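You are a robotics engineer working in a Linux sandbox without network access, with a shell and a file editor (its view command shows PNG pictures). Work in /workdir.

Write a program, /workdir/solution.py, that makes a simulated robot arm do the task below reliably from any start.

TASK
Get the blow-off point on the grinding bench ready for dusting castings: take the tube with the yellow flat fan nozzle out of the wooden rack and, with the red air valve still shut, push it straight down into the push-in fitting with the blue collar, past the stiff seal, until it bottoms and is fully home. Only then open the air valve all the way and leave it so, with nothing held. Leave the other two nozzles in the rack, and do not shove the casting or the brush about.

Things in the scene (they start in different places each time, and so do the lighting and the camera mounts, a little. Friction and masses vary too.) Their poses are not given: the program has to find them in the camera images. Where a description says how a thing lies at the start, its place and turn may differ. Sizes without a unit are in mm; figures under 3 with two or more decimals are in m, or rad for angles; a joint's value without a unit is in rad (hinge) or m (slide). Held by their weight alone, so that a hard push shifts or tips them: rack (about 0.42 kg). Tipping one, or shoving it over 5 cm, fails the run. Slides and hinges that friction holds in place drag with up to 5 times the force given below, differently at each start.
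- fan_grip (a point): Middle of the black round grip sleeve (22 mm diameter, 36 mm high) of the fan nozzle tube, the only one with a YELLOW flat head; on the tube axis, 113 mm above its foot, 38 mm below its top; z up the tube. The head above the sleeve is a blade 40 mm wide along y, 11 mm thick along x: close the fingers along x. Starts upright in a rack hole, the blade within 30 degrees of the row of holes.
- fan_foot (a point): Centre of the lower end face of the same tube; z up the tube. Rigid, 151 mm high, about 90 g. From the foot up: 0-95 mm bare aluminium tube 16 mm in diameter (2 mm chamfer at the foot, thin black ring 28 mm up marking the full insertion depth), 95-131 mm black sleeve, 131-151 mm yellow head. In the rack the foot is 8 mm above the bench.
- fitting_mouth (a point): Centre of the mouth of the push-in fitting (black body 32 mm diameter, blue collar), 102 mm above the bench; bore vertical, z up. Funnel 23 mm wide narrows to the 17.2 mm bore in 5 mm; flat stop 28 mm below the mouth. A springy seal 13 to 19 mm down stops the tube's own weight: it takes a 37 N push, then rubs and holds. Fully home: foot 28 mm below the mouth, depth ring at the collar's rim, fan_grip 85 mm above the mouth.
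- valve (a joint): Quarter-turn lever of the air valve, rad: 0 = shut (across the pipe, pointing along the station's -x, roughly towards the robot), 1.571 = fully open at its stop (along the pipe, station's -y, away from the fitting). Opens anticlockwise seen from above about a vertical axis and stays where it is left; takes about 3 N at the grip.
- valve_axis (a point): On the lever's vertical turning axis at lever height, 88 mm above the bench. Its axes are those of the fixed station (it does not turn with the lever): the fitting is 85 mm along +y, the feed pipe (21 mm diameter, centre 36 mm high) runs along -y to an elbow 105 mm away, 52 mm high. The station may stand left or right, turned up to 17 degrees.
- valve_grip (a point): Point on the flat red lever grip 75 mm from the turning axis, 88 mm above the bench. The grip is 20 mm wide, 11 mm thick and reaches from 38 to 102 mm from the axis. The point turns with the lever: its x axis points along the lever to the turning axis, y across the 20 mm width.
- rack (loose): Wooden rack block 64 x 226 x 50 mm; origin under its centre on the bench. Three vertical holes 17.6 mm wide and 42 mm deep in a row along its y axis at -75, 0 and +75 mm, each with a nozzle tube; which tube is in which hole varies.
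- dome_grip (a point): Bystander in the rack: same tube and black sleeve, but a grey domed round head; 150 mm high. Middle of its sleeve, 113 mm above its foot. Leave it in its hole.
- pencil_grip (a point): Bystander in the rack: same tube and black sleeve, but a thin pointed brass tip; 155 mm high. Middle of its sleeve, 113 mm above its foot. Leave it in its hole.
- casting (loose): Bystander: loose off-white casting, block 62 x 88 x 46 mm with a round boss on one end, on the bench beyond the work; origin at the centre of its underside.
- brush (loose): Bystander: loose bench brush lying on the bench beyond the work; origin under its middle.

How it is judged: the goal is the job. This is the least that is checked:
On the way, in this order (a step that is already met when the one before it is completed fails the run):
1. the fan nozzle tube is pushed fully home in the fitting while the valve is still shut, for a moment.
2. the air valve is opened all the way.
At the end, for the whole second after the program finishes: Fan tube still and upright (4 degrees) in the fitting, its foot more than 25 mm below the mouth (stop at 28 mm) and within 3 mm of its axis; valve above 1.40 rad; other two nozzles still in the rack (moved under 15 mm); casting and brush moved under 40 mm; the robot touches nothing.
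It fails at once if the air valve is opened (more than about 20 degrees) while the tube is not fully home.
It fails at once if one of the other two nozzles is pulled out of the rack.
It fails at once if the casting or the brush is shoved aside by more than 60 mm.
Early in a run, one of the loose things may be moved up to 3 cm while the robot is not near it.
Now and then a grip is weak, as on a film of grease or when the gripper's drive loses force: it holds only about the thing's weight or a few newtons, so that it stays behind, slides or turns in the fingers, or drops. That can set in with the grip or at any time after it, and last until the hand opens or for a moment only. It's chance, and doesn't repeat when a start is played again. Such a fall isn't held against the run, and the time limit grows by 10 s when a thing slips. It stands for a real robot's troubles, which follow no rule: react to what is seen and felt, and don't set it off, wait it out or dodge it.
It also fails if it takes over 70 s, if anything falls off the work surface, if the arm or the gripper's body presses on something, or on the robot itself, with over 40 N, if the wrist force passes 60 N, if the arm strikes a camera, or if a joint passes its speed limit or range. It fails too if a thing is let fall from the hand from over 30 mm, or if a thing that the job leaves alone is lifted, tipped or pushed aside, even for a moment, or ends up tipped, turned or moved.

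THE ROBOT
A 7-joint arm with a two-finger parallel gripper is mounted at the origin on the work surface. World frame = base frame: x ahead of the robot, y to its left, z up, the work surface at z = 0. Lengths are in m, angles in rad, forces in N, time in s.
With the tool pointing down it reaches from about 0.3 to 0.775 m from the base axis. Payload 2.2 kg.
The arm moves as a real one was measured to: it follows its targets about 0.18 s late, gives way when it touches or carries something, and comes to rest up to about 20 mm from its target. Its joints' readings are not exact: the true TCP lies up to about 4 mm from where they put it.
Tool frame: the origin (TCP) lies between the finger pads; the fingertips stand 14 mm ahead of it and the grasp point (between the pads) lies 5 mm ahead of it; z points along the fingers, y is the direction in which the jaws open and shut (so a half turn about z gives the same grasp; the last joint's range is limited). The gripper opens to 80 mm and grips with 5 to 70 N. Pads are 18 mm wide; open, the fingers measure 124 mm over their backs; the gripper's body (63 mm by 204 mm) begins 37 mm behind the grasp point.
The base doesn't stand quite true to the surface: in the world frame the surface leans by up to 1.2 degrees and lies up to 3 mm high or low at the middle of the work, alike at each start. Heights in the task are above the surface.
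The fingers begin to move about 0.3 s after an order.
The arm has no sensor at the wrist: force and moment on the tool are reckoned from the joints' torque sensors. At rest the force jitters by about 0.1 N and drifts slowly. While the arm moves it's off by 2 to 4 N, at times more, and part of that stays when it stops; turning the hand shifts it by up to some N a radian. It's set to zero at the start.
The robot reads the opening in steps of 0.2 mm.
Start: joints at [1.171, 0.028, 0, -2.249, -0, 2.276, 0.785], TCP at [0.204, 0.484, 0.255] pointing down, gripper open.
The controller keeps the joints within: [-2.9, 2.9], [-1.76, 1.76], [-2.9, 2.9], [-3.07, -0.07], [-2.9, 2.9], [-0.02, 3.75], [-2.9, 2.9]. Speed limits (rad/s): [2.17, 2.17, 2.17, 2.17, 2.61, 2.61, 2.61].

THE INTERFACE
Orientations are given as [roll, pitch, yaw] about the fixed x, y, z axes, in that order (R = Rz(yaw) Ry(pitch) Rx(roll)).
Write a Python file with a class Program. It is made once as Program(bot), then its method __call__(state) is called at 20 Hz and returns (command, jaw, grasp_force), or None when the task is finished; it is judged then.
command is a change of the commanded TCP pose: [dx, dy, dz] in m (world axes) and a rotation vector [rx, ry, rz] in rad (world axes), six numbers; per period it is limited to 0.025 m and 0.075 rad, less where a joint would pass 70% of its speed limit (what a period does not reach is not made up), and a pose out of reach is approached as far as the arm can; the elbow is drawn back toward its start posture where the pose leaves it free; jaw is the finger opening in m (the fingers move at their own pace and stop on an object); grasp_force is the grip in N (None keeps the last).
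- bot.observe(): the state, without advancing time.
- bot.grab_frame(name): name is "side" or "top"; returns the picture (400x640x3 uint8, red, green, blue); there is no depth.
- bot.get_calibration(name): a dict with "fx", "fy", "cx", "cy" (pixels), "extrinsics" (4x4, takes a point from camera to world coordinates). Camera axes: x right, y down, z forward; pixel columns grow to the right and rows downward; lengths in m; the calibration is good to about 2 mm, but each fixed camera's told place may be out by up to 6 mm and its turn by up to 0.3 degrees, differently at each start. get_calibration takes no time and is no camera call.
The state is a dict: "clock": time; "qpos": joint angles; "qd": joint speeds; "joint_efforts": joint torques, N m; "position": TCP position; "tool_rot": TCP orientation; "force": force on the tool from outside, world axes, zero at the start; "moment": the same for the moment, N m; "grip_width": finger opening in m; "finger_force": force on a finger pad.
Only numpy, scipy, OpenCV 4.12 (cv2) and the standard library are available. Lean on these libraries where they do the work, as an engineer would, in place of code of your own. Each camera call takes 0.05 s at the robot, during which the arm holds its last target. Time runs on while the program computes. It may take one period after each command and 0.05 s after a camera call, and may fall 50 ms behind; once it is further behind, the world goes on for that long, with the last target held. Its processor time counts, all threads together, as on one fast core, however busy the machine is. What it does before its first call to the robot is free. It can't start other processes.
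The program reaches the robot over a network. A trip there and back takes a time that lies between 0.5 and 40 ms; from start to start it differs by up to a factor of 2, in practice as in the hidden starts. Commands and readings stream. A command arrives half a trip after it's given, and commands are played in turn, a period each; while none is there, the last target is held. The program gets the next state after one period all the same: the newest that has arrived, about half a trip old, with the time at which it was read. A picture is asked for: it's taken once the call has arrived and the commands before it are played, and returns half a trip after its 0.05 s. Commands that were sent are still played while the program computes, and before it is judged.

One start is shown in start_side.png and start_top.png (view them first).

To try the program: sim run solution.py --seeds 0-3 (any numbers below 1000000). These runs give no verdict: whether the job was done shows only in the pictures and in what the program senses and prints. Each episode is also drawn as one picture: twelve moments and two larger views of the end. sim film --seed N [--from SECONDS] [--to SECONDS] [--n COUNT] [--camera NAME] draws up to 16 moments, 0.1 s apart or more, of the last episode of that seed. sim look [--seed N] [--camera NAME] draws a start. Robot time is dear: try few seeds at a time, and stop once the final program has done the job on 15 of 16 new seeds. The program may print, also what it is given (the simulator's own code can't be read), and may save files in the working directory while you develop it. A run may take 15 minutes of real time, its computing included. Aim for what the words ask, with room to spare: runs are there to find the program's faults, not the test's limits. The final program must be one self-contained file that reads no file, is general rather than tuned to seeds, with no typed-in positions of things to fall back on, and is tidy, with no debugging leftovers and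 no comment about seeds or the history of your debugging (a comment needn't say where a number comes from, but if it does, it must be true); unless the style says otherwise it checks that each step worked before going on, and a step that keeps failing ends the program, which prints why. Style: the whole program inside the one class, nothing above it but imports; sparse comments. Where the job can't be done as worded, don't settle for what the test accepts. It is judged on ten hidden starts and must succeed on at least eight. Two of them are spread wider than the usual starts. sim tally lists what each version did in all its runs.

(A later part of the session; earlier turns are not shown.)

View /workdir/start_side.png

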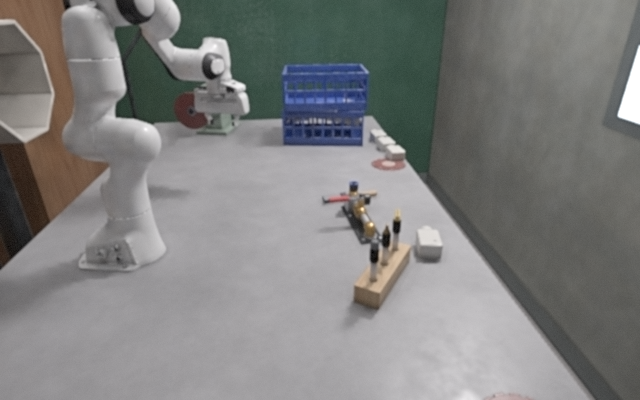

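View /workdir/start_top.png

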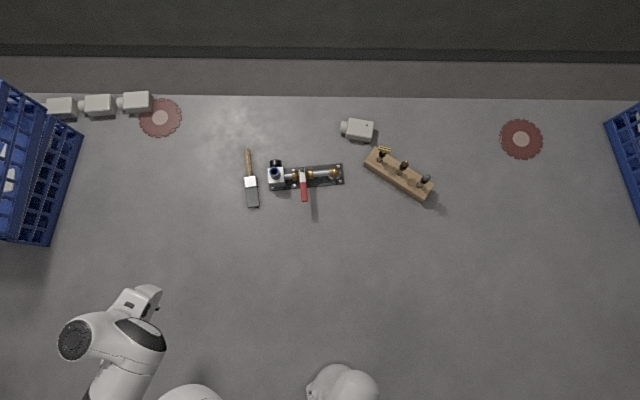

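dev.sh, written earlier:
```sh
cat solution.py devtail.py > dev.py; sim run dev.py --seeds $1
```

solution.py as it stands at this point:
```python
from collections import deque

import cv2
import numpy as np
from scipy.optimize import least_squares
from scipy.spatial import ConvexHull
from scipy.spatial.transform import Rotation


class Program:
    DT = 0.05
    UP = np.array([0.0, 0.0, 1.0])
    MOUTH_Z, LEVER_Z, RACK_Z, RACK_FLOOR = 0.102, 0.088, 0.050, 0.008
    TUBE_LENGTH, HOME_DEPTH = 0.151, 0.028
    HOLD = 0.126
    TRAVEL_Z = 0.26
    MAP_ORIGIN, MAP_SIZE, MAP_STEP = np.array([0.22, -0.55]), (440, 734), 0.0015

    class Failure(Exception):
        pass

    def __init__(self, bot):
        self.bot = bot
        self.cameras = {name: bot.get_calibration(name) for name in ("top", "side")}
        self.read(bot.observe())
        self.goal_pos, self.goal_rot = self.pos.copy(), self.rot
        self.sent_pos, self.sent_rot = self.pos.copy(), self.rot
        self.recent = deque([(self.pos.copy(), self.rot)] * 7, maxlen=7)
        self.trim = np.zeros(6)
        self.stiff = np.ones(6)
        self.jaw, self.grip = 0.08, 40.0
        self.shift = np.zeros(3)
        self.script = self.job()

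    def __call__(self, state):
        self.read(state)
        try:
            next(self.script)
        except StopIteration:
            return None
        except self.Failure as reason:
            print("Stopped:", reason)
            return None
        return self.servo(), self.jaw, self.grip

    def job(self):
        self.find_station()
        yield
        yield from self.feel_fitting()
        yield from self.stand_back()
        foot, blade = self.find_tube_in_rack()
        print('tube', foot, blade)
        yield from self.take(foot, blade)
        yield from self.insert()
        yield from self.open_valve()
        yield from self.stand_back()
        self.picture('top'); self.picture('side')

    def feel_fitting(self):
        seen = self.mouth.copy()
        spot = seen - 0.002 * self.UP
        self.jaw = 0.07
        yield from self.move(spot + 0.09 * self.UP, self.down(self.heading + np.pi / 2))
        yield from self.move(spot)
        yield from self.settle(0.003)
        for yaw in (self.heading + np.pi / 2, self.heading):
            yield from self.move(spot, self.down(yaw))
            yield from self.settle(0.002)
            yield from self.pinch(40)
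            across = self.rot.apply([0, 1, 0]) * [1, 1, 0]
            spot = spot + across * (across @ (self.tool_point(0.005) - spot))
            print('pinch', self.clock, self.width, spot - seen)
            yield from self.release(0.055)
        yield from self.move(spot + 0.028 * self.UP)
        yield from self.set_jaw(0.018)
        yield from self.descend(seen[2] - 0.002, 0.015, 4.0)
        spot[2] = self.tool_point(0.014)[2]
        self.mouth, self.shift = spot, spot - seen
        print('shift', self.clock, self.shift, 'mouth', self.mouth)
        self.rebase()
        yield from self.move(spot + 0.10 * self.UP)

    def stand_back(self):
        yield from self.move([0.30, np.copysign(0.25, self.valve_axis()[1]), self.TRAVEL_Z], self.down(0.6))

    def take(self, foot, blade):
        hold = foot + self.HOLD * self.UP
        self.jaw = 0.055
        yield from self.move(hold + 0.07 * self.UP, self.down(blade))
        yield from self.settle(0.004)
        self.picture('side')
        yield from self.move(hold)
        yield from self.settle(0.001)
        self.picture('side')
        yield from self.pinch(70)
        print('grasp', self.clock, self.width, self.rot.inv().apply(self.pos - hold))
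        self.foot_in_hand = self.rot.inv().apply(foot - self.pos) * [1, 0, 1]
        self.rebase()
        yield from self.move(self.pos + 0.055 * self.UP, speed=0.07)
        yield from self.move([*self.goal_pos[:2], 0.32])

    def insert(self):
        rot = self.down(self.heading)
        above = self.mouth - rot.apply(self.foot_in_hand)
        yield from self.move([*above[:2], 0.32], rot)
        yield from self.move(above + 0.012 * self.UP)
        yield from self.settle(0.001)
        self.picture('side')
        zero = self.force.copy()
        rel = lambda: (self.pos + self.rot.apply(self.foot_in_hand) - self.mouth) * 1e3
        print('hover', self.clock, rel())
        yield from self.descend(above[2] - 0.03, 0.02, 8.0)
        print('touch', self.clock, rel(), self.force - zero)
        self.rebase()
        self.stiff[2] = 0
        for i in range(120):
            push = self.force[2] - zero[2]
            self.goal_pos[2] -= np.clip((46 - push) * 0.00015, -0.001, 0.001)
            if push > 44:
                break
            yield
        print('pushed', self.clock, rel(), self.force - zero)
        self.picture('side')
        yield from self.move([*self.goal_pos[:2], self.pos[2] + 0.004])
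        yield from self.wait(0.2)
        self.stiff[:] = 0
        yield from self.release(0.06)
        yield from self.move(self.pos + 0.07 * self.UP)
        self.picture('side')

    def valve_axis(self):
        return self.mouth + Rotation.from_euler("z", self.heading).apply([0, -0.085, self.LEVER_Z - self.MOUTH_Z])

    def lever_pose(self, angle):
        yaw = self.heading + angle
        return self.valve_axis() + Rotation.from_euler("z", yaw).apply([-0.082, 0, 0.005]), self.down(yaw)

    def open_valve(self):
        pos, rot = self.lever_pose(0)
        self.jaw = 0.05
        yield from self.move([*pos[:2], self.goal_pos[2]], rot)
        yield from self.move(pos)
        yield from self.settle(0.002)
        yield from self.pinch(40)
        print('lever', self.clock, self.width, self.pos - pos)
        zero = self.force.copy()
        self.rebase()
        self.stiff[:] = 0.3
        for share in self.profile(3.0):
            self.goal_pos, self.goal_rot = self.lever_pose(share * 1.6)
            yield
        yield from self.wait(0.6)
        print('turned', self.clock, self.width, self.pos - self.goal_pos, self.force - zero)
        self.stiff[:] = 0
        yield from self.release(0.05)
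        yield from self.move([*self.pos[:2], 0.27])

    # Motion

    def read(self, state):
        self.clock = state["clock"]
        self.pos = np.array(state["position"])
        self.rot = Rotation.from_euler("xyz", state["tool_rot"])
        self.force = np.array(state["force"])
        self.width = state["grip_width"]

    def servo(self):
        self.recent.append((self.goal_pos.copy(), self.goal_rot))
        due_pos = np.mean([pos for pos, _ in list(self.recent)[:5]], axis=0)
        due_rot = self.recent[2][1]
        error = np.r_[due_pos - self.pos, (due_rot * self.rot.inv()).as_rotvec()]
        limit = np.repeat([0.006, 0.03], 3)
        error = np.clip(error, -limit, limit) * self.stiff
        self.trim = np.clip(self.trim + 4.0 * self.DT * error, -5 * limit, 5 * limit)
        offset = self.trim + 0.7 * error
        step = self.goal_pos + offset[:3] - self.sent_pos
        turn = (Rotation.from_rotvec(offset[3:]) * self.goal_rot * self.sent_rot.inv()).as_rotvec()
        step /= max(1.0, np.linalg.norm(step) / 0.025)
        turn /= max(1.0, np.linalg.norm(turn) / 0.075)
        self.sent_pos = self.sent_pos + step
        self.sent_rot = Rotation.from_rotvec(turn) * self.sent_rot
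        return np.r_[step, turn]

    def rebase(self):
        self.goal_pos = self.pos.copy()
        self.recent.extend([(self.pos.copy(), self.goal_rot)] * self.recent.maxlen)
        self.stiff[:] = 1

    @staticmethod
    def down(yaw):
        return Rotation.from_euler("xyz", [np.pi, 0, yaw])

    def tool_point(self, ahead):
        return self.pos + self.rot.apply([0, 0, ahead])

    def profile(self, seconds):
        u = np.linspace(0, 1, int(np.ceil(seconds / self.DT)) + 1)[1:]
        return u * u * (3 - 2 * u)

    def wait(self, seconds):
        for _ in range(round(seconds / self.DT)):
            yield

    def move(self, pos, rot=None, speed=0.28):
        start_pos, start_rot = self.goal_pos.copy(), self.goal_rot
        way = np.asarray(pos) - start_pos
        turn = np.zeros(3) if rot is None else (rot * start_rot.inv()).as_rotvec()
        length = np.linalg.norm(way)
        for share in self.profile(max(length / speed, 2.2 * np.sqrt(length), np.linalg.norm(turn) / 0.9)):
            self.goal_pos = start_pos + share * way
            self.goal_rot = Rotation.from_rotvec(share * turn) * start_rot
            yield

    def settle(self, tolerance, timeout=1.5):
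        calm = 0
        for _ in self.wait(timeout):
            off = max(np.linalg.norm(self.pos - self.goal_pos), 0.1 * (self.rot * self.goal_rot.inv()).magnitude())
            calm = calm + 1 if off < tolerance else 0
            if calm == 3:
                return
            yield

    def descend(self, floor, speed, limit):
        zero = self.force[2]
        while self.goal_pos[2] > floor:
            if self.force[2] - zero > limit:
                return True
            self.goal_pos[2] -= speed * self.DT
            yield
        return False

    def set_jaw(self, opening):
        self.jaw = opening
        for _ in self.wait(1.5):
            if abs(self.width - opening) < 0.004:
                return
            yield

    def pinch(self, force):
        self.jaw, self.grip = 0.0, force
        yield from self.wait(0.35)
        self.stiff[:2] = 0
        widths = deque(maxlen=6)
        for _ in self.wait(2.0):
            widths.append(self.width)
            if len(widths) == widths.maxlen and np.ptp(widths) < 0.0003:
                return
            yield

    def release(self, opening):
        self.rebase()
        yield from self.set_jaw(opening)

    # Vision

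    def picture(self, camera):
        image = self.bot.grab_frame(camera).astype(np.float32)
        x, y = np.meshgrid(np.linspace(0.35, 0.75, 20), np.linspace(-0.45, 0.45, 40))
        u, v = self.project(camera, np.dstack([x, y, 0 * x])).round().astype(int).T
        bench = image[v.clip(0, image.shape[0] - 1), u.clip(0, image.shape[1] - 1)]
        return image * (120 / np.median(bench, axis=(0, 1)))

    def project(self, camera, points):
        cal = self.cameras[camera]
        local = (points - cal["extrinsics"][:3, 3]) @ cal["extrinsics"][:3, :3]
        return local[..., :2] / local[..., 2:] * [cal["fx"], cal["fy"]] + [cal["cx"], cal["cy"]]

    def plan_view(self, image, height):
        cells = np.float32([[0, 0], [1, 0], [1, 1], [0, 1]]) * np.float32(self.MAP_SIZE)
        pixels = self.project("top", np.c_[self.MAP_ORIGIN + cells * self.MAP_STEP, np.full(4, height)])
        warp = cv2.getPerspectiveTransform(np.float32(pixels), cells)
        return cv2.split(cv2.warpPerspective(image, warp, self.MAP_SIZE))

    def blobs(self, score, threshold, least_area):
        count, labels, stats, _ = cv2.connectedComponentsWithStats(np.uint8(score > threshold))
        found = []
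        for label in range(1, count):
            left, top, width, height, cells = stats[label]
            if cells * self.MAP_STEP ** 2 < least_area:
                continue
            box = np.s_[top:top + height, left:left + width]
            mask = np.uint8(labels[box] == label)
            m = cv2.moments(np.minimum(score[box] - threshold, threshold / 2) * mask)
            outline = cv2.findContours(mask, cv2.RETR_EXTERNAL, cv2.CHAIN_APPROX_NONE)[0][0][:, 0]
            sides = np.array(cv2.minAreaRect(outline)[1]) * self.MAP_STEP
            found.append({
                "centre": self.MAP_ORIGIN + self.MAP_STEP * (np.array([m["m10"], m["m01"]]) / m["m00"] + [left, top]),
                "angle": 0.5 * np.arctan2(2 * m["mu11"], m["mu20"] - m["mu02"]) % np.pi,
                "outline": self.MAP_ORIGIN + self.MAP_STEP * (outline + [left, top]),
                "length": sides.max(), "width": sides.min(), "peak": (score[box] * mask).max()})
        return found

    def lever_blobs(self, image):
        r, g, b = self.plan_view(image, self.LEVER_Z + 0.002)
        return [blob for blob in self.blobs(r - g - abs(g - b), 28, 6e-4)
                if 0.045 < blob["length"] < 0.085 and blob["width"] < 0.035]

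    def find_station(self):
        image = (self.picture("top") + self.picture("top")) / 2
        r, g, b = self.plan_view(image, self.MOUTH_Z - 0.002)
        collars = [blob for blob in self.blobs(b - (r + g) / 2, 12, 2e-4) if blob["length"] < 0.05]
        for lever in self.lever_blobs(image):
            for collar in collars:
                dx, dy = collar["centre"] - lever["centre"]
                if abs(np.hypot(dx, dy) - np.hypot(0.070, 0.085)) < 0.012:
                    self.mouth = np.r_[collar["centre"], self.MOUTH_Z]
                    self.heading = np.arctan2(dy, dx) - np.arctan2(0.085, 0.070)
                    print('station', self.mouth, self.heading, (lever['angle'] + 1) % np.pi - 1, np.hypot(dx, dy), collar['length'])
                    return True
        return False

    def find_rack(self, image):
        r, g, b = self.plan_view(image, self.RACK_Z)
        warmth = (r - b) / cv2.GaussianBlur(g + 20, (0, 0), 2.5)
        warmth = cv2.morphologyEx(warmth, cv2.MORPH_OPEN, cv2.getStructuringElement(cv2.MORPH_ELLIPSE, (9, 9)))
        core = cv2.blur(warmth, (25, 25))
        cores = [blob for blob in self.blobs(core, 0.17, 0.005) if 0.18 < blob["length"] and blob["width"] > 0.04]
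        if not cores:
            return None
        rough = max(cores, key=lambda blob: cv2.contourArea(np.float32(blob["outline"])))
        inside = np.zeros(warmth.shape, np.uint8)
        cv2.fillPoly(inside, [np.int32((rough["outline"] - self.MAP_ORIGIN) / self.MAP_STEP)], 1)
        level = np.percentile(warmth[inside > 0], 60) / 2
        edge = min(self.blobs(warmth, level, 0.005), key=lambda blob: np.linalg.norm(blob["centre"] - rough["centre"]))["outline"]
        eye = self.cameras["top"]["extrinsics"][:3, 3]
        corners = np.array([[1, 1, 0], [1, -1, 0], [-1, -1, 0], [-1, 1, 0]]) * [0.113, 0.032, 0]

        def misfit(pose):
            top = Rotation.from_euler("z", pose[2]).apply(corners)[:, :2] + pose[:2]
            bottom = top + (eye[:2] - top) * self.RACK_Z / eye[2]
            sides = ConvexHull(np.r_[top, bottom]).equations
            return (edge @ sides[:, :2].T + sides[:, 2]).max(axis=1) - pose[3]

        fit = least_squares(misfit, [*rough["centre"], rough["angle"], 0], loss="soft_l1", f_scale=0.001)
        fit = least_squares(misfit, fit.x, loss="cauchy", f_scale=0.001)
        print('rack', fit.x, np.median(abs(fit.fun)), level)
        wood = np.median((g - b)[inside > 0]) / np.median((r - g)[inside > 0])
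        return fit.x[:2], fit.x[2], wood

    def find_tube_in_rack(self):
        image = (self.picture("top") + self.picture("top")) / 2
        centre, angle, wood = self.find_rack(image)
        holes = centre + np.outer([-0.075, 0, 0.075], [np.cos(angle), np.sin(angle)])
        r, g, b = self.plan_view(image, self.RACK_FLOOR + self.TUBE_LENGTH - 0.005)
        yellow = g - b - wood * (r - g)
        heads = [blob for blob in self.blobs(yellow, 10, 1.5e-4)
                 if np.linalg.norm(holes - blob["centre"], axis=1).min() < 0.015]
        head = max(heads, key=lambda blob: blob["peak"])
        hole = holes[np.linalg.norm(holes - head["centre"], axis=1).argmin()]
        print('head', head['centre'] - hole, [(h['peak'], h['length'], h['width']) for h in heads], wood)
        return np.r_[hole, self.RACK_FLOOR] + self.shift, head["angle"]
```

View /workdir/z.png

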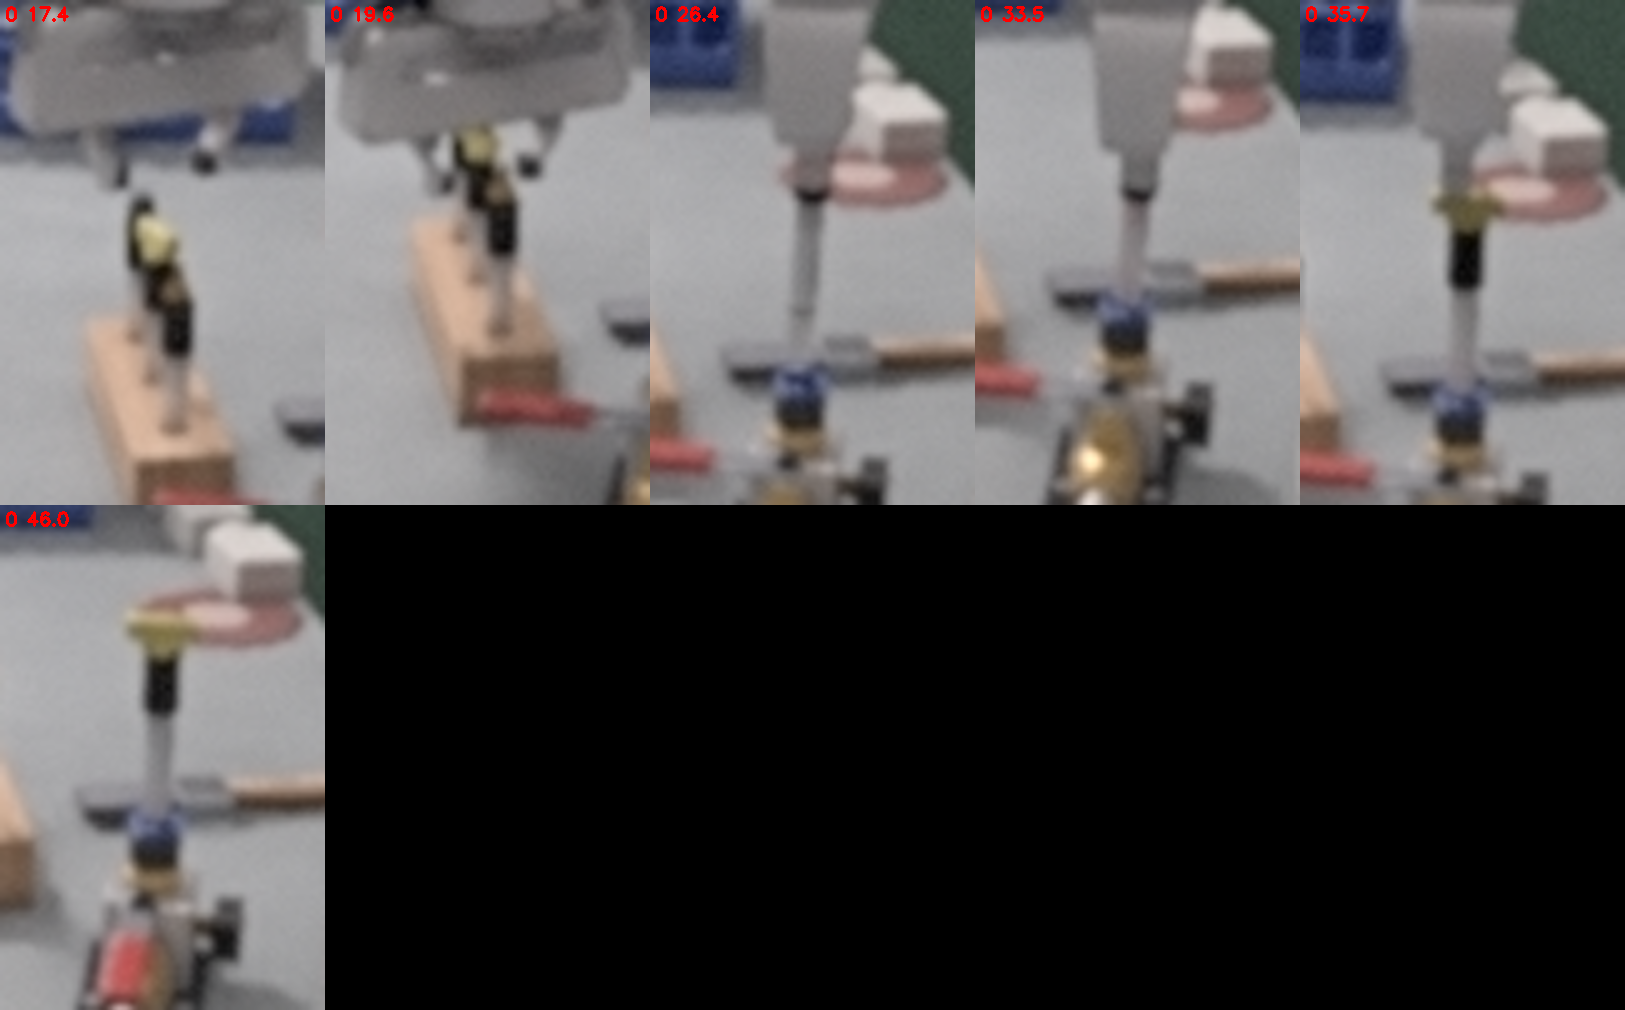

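```bash
cd /workdir; cat > edit.py <<'E'
s=open('solution.py').read()
a=s.index('    def job(self):'); b=s.index('    # Motion')
s=s[:a]+'''    def job(self):
        yield from self.retry(self.find_station, "the fitting and the valve lever were not seen")
        yield from self.retry(self.feel_fitting, "the fitting could not be found by touch")
        yield from self.retry(self.fetch_tube, "the tube could not be brought into the fitting", 4)
        yield from self.retry(self.push_home, "the tube would not go fully home, so the valve stays shut")
        yield from self.retry(self.open_valve, "the valve would not open all the way")
        print("Done: the tube is home and the valve is open.")

    def retry(self, step, complaint, tries=3):
        for _ in range(tries):
            if (yield from step()):
                return
            print(f"{self.clock:.1f} s: {step.__name__} did not succeed")
        raise self.Failure(complaint)

    def find_station(self):
        yield
        image = self.picture("top", 2)
        station, self.rack = self.see_station(image), self.see_rack(image)
        if station is None or self.rack is None:
            return False
        self.seen_mouth, self.heading = station
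        return True

    def feel_fitting(self):
        """Two pinches and a tap place the fitting in the arm's own coordinates."""
        dx, dy = min(self.rack["holes"] - self.seen_mouth[:2], key=np.linalg.norm)
        # The long sides of the hand stay turned away from the nearest nozzle.
        clear = np.clip(np.arctan2(dy, dx) % np.pi, 1.1, 2.0)
        spot = self.seen_mouth - 0.002 * self.UP
        self.jaw = 0.07
        yield from self.move([*spot[:2], self.CLEAR_Z], self.down(clear + np.pi / 4))
        good = True
        for yaw in (clear + np.pi / 4, clear - np.pi / 4):
            yield from self.move(spot, self.down(yaw))
            yield from self.settle(0.004, 0.8)
            yield from self.pinch(40)
            good &= abs(self.width - 0.0315) < 0.003
            across = self.rot.apply([0, 1, 0]) * [1, 1, 0]
            spot = spot + across * (across @ (self.tool_point(0.008) - spot))
            print('pinch', self.clock, self.width, spot - self.seen_mouth)  #DBG
            yield from self.release(0.055)
        yield from self.move(spot + 0.03 * self.UP)
        yield from self.set_jaw(0.018)
        good &= yield from self.descend(spot[2], 0.018, 4.0)
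        self.mouth = np.r_[spot[:2], self.tool_point(0.014)[2]]
        self.shift = self.mouth - self.seen_mouth
        print('shift', self.clock, self.shift, 'mouth', self.mouth)  #DBG
        yield from self.rise(self.CLEAR_Z)
        return good

    def stand_back(self):
        side = np.sign(self.valve_axis()[1] - self.rack["holes"][1, 1])
        yield from self.move([0.30, 0.25 * side, 0.27], self.down(0.8))

    def fetch_tube(self):
        yield from self.stand_back()
        top, side = self.picture("top", 2), self.picture("side")
        if self.backdrop is None:
            self.anchor_side_view(side)
        self.rack = self.see_rack(top) or self.rack
        head = self.see_head(top, self.rack["holes"], self.RACK_FLOOR)
        if head is None:
            head = self.see_head(top, [self.seen_mouth[:2]], self.MOUTH_Z - self.SEAL_DEPTH)
            if head is not None:
                self.blade = (head[1] + np.pi / 2) % np.pi - np.pi / 2
            return head is not None
        hole, blade = head
        if (yield from self.take(np.r_[hole, self.RACK_FLOOR] + self.shift, blade)):
            self.blade = self.heading
            if (yield from self.enter_fitting(self.down(self.blade))):
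                return True
        if self.holding():
            raise self.Failure("the tube is in the hand but its foot does not find the bore")
        yield from self.rise(0.27)
        return False

    def grasp_sleeve(self, foot, blade):
        hold = foot + self.HOLD * self.UP
        self.jaw = 0.06
        yield from self.move(hold + 0.075 * self.UP, self.down(blade))
        yield from self.set_jaw(0.06)
        yield from self.settle(0.006, 0.6)
        yield from self.move(hold, speed=0.07)
        yield from self.settle(0.0012)
        yield from self.pinch(70)
        print('grasp', self.clock, self.width, self.rot.inv().apply(self.pos - hold), foot, blade)  #DBG
        self.foot_in_hand = self.rot.inv().apply(foot - self.pos) * [1, 0, 1]
        return abs(self.width - self.SLEEVE) < 0.003

    def take(self, foot, blade):
        held = yield from self.grasp_sleeve(foot, blade)
        start = self.pos[2]
        if held:
            self.rebase()
            for _ in self.move(self.pos + 0.05 * self.UP, speed=0.07):
                # The sleeve has left the pads with the foot still low in its hole.
                if self.width < self.SLEEVE - 0.005 and self.pos[2] - start < 0.04:
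                    held = False
                    break
                yield
        if not held:
            yield from self.release(0.06)
            return False
        yield from self.move([*self.goal_pos[:2], self.CARRY_Z])
        return self.holding()

    def holding(self):
        return self.jaw == 0 and self.width > 0.007

    def depth(self):
        return self.mouth[2] - self.pos[2] - self.rot.apply(self.foot_in_hand)[2]

    def enter_fitting(self, rot):
        entry = self.mouth - rot.apply(self.foot_in_hand)
        yield from self.move([*entry[:2], self.goal_pos[2]], rot)
        yield from self.move(entry + 0.035 * self.UP)
        yield from self.settle(0.003, 0.6)
        if not self.holding():
            return False
        base = self.see_sleeve_base(0.09, 0.145)
        if base is not None:
            off = base - self.SLEEVE_BASE * self.UP - self.pos - rot.apply(self.foot_in_hand)
            off = self.across * (self.across @ off) + self.UP * off[2]
            print('inhand', self.clock, off)  #DBG
            self.foot_in_hand += rot.inv().apply(off) * [1, 0, 1]
            entry = self.mouth - rot.apply(self.foot_in_hand)
        for nudge in 0.005 * np.array([[0, 0, 0], [1, 0, 0], [-1, 0, 0], [0, 1, 0], [0, -1, 0], [2, 0, 0], [-2, 0, 0]]):
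            yield from self.move(entry + nudge + 0.008 * self.UP, speed=0.05)
            yield from self.settle(0.0015, 1.0)
            yield from self.descend(entry[2] - 0.022, 0.02, 6.0)
            print('touch', self.clock, (self.pos + self.rot.apply(self.foot_in_hand) - self.mouth) * 1e3)  #DBG
            if not self.holding():
                return False
            if self.depth() > 0.009:
                return True
            yield from self.rise(entry[2] + 0.008)
        return False

    def push_home(self):
        if not self.holding():
            base = self.see_sleeve_base(0.055, 0.10)
            if base is None:
                return False
            self.rebase()
            yield from self.move([*self.mouth[:2], 0.29], self.down(self.blade))
            yield from self.grasp_sleeve(np.r_[self.mouth[:2], base[2] - self.SLEEVE_BASE], self.blade)
            self.free_force = self.force[2]
        bottomed = yield from self.press()
        yield from self.release(0.06)
        yield from self.rise(0.275)
        base = self.see_sleeve_base(0.055, 0.10)
        if base is None:
            return False
        depth = self.mouth[2] + self.SLEEVE_BASE - base[2]
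        print(f"{self.clock:.1f} s: the foot is seen {depth * 1000:.1f} mm below the mouth")
        return bottomed and depth > self.HOME_DEPTH - 0.004

    def press(self):
        """Ramp up the push until the tube rests on something past the seal, then ease off."""
        self.rebase()
        self.stiff[2] = 0
        top, idle_trim = self.goal_pos[2], self.trim * [1, 1, 0, 1, 1, 1]
        depths = deque(maxlen=4)
        for _ in self.wait(5.0):
            push = self.force[2] - self.free_force
            depths.append(self.depth())
            # Past the seal the push is kept low: a tube that has slid would bear on the palm.
            through = depths[-1] > self.HOME_DEPTH - 0.004
            bottomed = through and push > 24 and np.ptp(depths) < 0.0006
            if bottomed:
                break
            self.goal_pos[2] -= np.clip(((30 if through else 48) - push) * 0.00022, -0.003, 0.0018)
            yield
        print('pushed', self.clock, (self.pos + self.rot.apply(self.foot_in_hand) - self.mouth) * 1e3, push)  #DBG
        self.stiff[:] = 0
        low, loaded_trim, top = self.goal_pos[2], self.trim, self.pos[2]
        for share in self.profile(0.5):
            self.goal_pos[2] = low + share * (top - low)
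            self.trim = loaded_trim + share * (idle_trim - loaded_trim)
            yield
        return bottomed

    def valve_axis(self):
        return self.mouth + Rotation.from_euler("z", self.heading).apply([0, -0.085, self.LEVER_Z - self.MOUTH_Z])

    def lever_pose(self, angle):
        yaw = self.heading + angle
        return self.valve_axis() + Rotation.from_euler("z", yaw).apply([-0.070, 0, 0.006]), self.down(yaw)

    def open_valve(self):
        start = self.lever
        pos, rot = self.lever_pose(start)
        self.jaw = 0.05
        yield from self.move([*pos[:2], 0.275], rot)
        yield from self.settle(0.006, 0.6)
        yield from self.move(pos, speed=0.14)
        yield from self.settle(0.003, 1.0)
        yield from self.pinch(40)
        print('lever', self.clock, self.width, self.pos - pos, self.force)  #DBG
        if self.holding():
            self.rebase()
            self.stiff[2:] = 0.3
            zero = self.force.copy()
            # Aim a little past the stop: the arm gives way there.
            sweep = np.pi / 2 + 0.07 - start
            for share in np.r_[self.profile(0.6 + 1.2 * sweep), np.ones(16)]:
                if np.linalg.norm(self.force - zero) > 38:
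                    break
                self.goal_pos, self.goal_rot = self.lever_pose(start + share * sweep)
                yield
            print('turned', self.clock, self.width, self.pos - self.goal_pos, (self.rot * self.goal_rot.inv()).as_rotvec(), self.force - zero)  #DBG
            self.trim[:] = 0
        yield from self.release(0.05)
        yield from self.rise(0.275)
        yield from self.stand_back()
        angle = self.see_lever(self.picture("top"))
        if angle is None:
            raise self.Failure("the valve lever cannot be seen, so its position is not confirmed")
        print(f"{self.clock:.1f} s: the lever is seen at {angle:.2f} rad")
        self.lever = np.clip(angle, 0, np.pi / 2)
        return angle > 1.49

'''+s[b:]
s=s.replace("        top, idle_trim = self.goal_pos[2], self.trim * [1, 1, 0, 1, 1, 1]\n","        idle_trim = self.trim * [1, 1, 0, 1, 1, 1]\n")
s=s.replace('''    TUBE_LENGTH, HOME_DEPTH = 0.151, 0.028
    HOLD = 0.126
    TRAVEL_Z = 0.26
''','''    TUBE_LENGTH, SLEEVE_BASE, SLEEVE = 0.151, 0.095, 0.022
    SEAL_DEPTH, HOME_DEPTH = 0.015, 0.028
    HOLD = 0.127  # TCP above the tube's foot; leaves a gap between its head and the palm
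    CLEAR_Z, CARRY_Z = 0.215, 0.325
''')
s=s.replace('''        self.shift = np.zeros(3)
''','''        self.shift = np.zeros(3)
        self.side_shift, self.backdrop = np.zeros(3), None
        self.lever = 0.0
''')
a=s.index('        error = np.clip(error, -limit'); b=s.index('        step = self.goal_pos')
s=s[:a]+'''        # Lag along a fast move is no error to be trimmed out.
        velocity = (self.recent[-1][0] - self.recent[0][0]) / (6 * self.DT) * self.stiff[:3]
        along = np.outer(velocity, velocity) / (velocity @ velocity + 0.04 ** 2)
        error[:3] -= along @ (error[:3] + self.trim[:3])
        error = np.clip(error, -limit, limit) * self.stiff
        self.trim = np.clip(self.trim + 3.0 * self.DT * error, -5 * limit, 5 * limit)
'''+s[b:].replace('offset[','self.trim[')
s=s.replace('''    def settle(self''','''    def rise(self, height):
        self.rebase()
        self.trim[2] = max(self.trim[2], 0.0)
        yield from self.move([*self.pos[:2], max(height, self.pos[2])])

    def settle(self''')
s=s.replace('''        zero = self.force[2]
        while self.goal_pos[2] > floor:
            if self.force[2] - zero > limit:''','''        self.free_force = self.force[2]
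        while self.goal_pos[2] > floor:
            if self.force[2] - self.free_force > limit:''')
s=s.replace('''    def picture(self, camera):
        image = self.bot.grab_frame(camera).astype(np.float32)''','''    def picture(self, camera, frames=1):
        image = np.mean([self.bot.grab_frame(camera) for _ in range(frames)], axis=0, dtype=np.float32)''')
s=s.replace('''    def find_station(self):
        image = (self.picture("top") + self.picture("top")) / 2
''','''    def see_lever(self, image):
        axis = (self.valve_axis() - self.shift)[:2]
        for lever in self.lever_blobs(image):
            dx, dy = axis - lever["centre"]
            if abs(np.hypot(dx, dy) - 0.070) < 0.015:
                return np.arctan2(dy, dx) - self.heading
        return None

    def see_station(self, image):
''')
a=s.index('                    self.mouth = np.r_[collar'); b=s.index('    def find_rack')
s=s[:a]+'''                    return np.r_[collar["centre"], self.MOUTH_Z], np.arctan2(dy, dx) - np.arctan2(0.085, 0.070)
        return None

'''+s[b:].replace('find_rack','see_rack')
a=s.index("        print('rack'")
s=s[:a]+'''        row = np.array([np.cos(fit.x[2]), np.sin(fit.x[2])])
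        return {"holes": fit.x[:2] + np.outer([-0.075, 0, 0.075], row),
                "hue": np.median((g - b)[inside > 0]) / np.median((r - g)[inside > 0])}

    def see_head(self, image, places, foot_height):
        """Which of the places has the yellow head standing over it, and the blade's angle."""
        r, g, b = self.plan_view(image, foot_height + self.TUBE_LENGTH - 0.007)
        heads = self.blobs(g - b - self.rack["hue"] * (r - g), 9, 1.5e-4)
        for head in sorted(heads, key=lambda blob: -blob["peak"] * blob["length"]):
            for place in places:
                if np.linalg.norm(place - head["centre"]) < 0.018 and head["length"] > 0.024:
                    print('head', head['centre'] - place, head['peak'], head['length'])  #DBG
                    return place, head["angle"]
        return None

    def elevation(self, image):
        """The side picture on an upright plane through the mouth: 1 mm cells, mouth at row and column 40."""
        s, h = np.meshgrid(np.arange(-40, 41) * 0.001, np.arange(-40, 171) * 0.001)
        points = self.mouth + self.side_shift + s[..., None] * self.across + h[..., None] * self.UP
        return cv2.remap(image, np.float32(self.project("side", points)), None, cv2.INTER_LINEAR)

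    def darkness(self, image):
        return np.clip((65 - self.elevation(image).max(axis=2)) / 35, 0, 1)

    def anchor_side_view(self, image):
        """Tie the side camera to the touched mouth by way of the blue collar."""
        across = np.cross(self.mouth - self.cameras["side"]["extrinsics"][:3, 3], self.UP)
        self.across = across / np.linalg.norm(across)
        r, g, b = cv2.split(self.elevation(image))
        blue = np.maximum(b - (r + g) / 2, 0)
        spot = (cv2.GaussianBlur(blue, (0, 0), 7, sigmaY=4) - cv2.GaussianBlur(blue, (0, 0), 12, sigmaY=8))[20:61, 20:61]
        _, strength, _, (column, row) = cv2.minMaxLoc(spot)
        if strength < 2:
            raise self.Failure("the side camera does not see the blue collar")
        self.side_shift = 0.001 * ((column - 20) * self.across + (row - 20 + 2) * self.UP)
        print('anchor', self.side_shift, strength)  #DBG
        self.backdrop = self.darkness(image)

    def see_sleeve_base(self, lowest, highest):
        """Centre of the black sleeve's lower end, sought between two heights above the mouth."""
        dark = self.darkness(self.picture("side"))
        shape, flanks = np.zeros((2, 17, 35), np.float32)
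        shape[9:, 7:28], shape[:8, 11:24] = 1 / (8 * 21), -1 / (8 * 13)
        flanks[9:, :7] = flanks[9:, 28:] = 1 / (8 * 21)
        match = cv2.filter2D(dark, -1, shape) - cv2.filter2D(dark * (1 - self.backdrop), -1, flanks)
        first = round(lowest * 1000)
        _, score, _, (column, row) = cv2.minMaxLoc(match[40 + first:40 + round(highest * 1000), 30:51])
        print('sleeve', score, column - 10, row + first)  #DBG
        if score < 0.4:
            return None
        edge = self.mouth + 0.001 * ((column - 10) * self.across + (row + first) * self.UP)
        # Seen from above, the near rim of the sleeve appears lower than its centre.
        sight = self.cameras["side"]["extrinsics"][:3, 3] - edge
        return edge + self.UP * 0.009 * sight[2] / np.linalg.norm(sight[:2])
'''
open('solution.py','w').write(s)
E
python3 edit.py; sh dev.sh 1-4 | sed -E 's/([0-9]\.[0-9]{4})[0-9]+/\1/g'
```

```text
seed 1: ran (41.11 s)
  peaks (forces smoothed over 0.04 s; joint_speed as a share of its limit): {'wrist_N': 41.97, 'joint_speed': 0.71}
  printed:
    data/r001.pkl
    pinch 4.5667 0.0301 [-0.0032 -0.0086 -0.002 ]
    pinch 7.8667 0.0317 [ 0.0058 -0.0124 -0.002 ]
    shift 10.5167 [ 0.0058 -0.0124  0.0039] mouth [0.4044 0.3335 0.1059]
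    anchor [ 0.001  0.    -0.005] 7.7782
    head [-0.0022 -0.0016] 53.3521 0.0512
    grasp 18.4 0.0206 [-0.0001  0.0003  0.0003] [ 0.6449 -0.1607  0.0119] 1.7947
    sleeve 0.3977 -2 124
    touch 25.3167 [2.788  1.6078 4.4855]
    touch 27.4167 [  6.4493  -2.1991 -10.4716]
    pushed 29.8167 [ 12.2022   1.0684 -24.0484] 41.8536
    sleeve 0.3994 10 69
    31.7 s: push_home did not succeed
    sleeve 0.4105 10 69
    grasp 36.3417 0.0206 [ 0.0014 -0.0007 -0.0007] [0.4044 0.3335 0.0827] 0.2847
    pushed 37.8417 [  3.4588   2.6192 -24.265 ] 24.0751
    sleeve 0.3813 10 69
    39.7 s: push_home did not succeed
    sleeve 0.3822 10 69
    39.7 s: push_home did not succeed
    Stopped: the tube would not go fully home, so the valve stays shut
seed 2: ran (43.48 s)
  peaks (forces smoothed over 0.04 s; joint_speed as a share of its limit): {'wrist_N': 22.66, 'joint_speed': 0.59}
  printed:
    data/r001.pkl
    pinch 5.0667 0.0320 [-0.005 -0.003 -0.002]
    pinch 8.3167 0.0320 [-0.0061 -0.001  -0.002 ]
    shift 11.1167 [-0.0061 -0.001  -0.0008] mouth [ 0.5516 -0.071   0.1012]
    anchor [ 0.003  -0.0003  0.004 ] 6.0244
    head [-0.0012 -0.0012] 27.3931 0.0428
    grasp 19.1917 0.0208 [0.0006 0.0006 0.    ] [0.6477 0.2773 0.0072] 1.1317
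    sleeve 0.2999 -10 127
    touch 26.25 [-2.0827  0.9324 -5.1064]
    touch 28.55 [  7.7523  -2.9139 -12.2445]
    pushed 30.25 [ 10.1656  -3.5071 -33.4629] 24.1670
    sleeve 0.5186 -2 64
    32.1 s: the foot is seen 26.7 mm below the mouth
    lever 36.0583 0.0197 [-0.0001  0.0001 -0.002 ] [-2.8274 -2.5592 -0.321 ]
    turned 39.4583 0.0204 [-0.0034  0.0002 -0.0025] [ 0.0045  0.0094 -0.0058] [-0.4279  2.3211 -6.9136]
    42.1 s: the lever is seen at 1.59 rad
    Done: the tube is home and the valve is open.
seed 3: ran (39.66 s)
  peaks (forces smoothed over 0.04 s; joint_speed as a share of its limit): {'wrist_N': 25.17, 'joint_speed': 0.7}
  printed:
    data/r002.pkl
    pinch 4.075 0.0317 [-0.0003 -0.0002 -0.002 ]
    pinch 7.325 0.0320 [-0.0002 -0.0004 -0.002 ]
    shift 9.875 [-0.0002 -0.0004  0.0049] mouth [0.5653 0.3557 0.1069]
    anchor [ 0.    -0.    -0.008] 4.6904
    head [-0.0003  0.    ] 18.2169 0.0377
    grasp 16.6667 0.0206 [0.0004 0.0011 0.0016] [ 0.4131 -0.2229  0.0129] 1.1612
    sleeve 0.6100 3 119
    inhand 21.5667 [-0.0004  0.     -0.0049]
    touch 24.2833 [  1.1879  -3.6307 -13.3265]
    pushed 25.8833 [  5.5432  -1.9171 -26.2134] 24.0343
    sleeve 0.5853 3 67
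    27.7 s: the foot is seen 25.3 mm below the mouth
    lever 32.0917 0.0197 [0.0018 0.0009 0.0005] [-0.7907 -4.3813 -2.3556]
    turned 35.4917 0.0208 [-0.0062  0.002   0.0001] [0.0024 0.0172 0.0044] [-7.1559 14.8997 -2.1331]
    38.3 s: the lever is seen at 1.56 rad
    Done: the tube is home and the valve is open.
seed 4: ran (32.32 s)
  peaks (forces smoothed over 0.04 s; joint_speed as a share of its limit): {'wrist_N': 23.31, 'joint_speed': 0.7}
  printed:
    data/r001.pkl
    pinch 5.0667 0.0310 [ 0.0003  0.0005 -0.002 ]
    pinch 8.4167 0.0315 [ 0.0034 -0.0014 -0.002 ]
    shift 11.2167 [ 0.0034 -0.0014  0.    ] mouth [ 0.6141 -0.0328  0.102 ]
    anchor [-0.002   0.0003  0.    ] 7.1805
    head [-0.0012 -0.0017] 27.7327 0.042
    grasp 19.3583 0.0208 [0.0004 0.0012 0.0002] [0.5807 0.1582 0.008 ] 1.5449
    sleeve 0.2075 -1 125
    touch 27.2167 [  1.9949  -2.5486 -17.954 ]
    pushed 28.9167 [  4.0936  -2.3027 -31.0305] 24.1082
    sleeve 0.3814 -2 65
    30.8 s: push_home did not succeed
    sleeve 0.3941 -2 65
    30.8 s: push_home did not succeed
    sleeve 0.3780 -2 66
    30.8 s: push_home did not succeed
    Stopped: the tube would not go fully home, so the valve stays shut
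seed 1 drawn, picture: /workdir/pics/film_8_1.png
seed 2 drawn, picture: /workdir/pics/film_8_2.png
seed 3 drawn, picture: /workdir/pics/film_8_3.png
seed 4 drawn, picture: /workdir/pics/film_8_4.png
4 run
```

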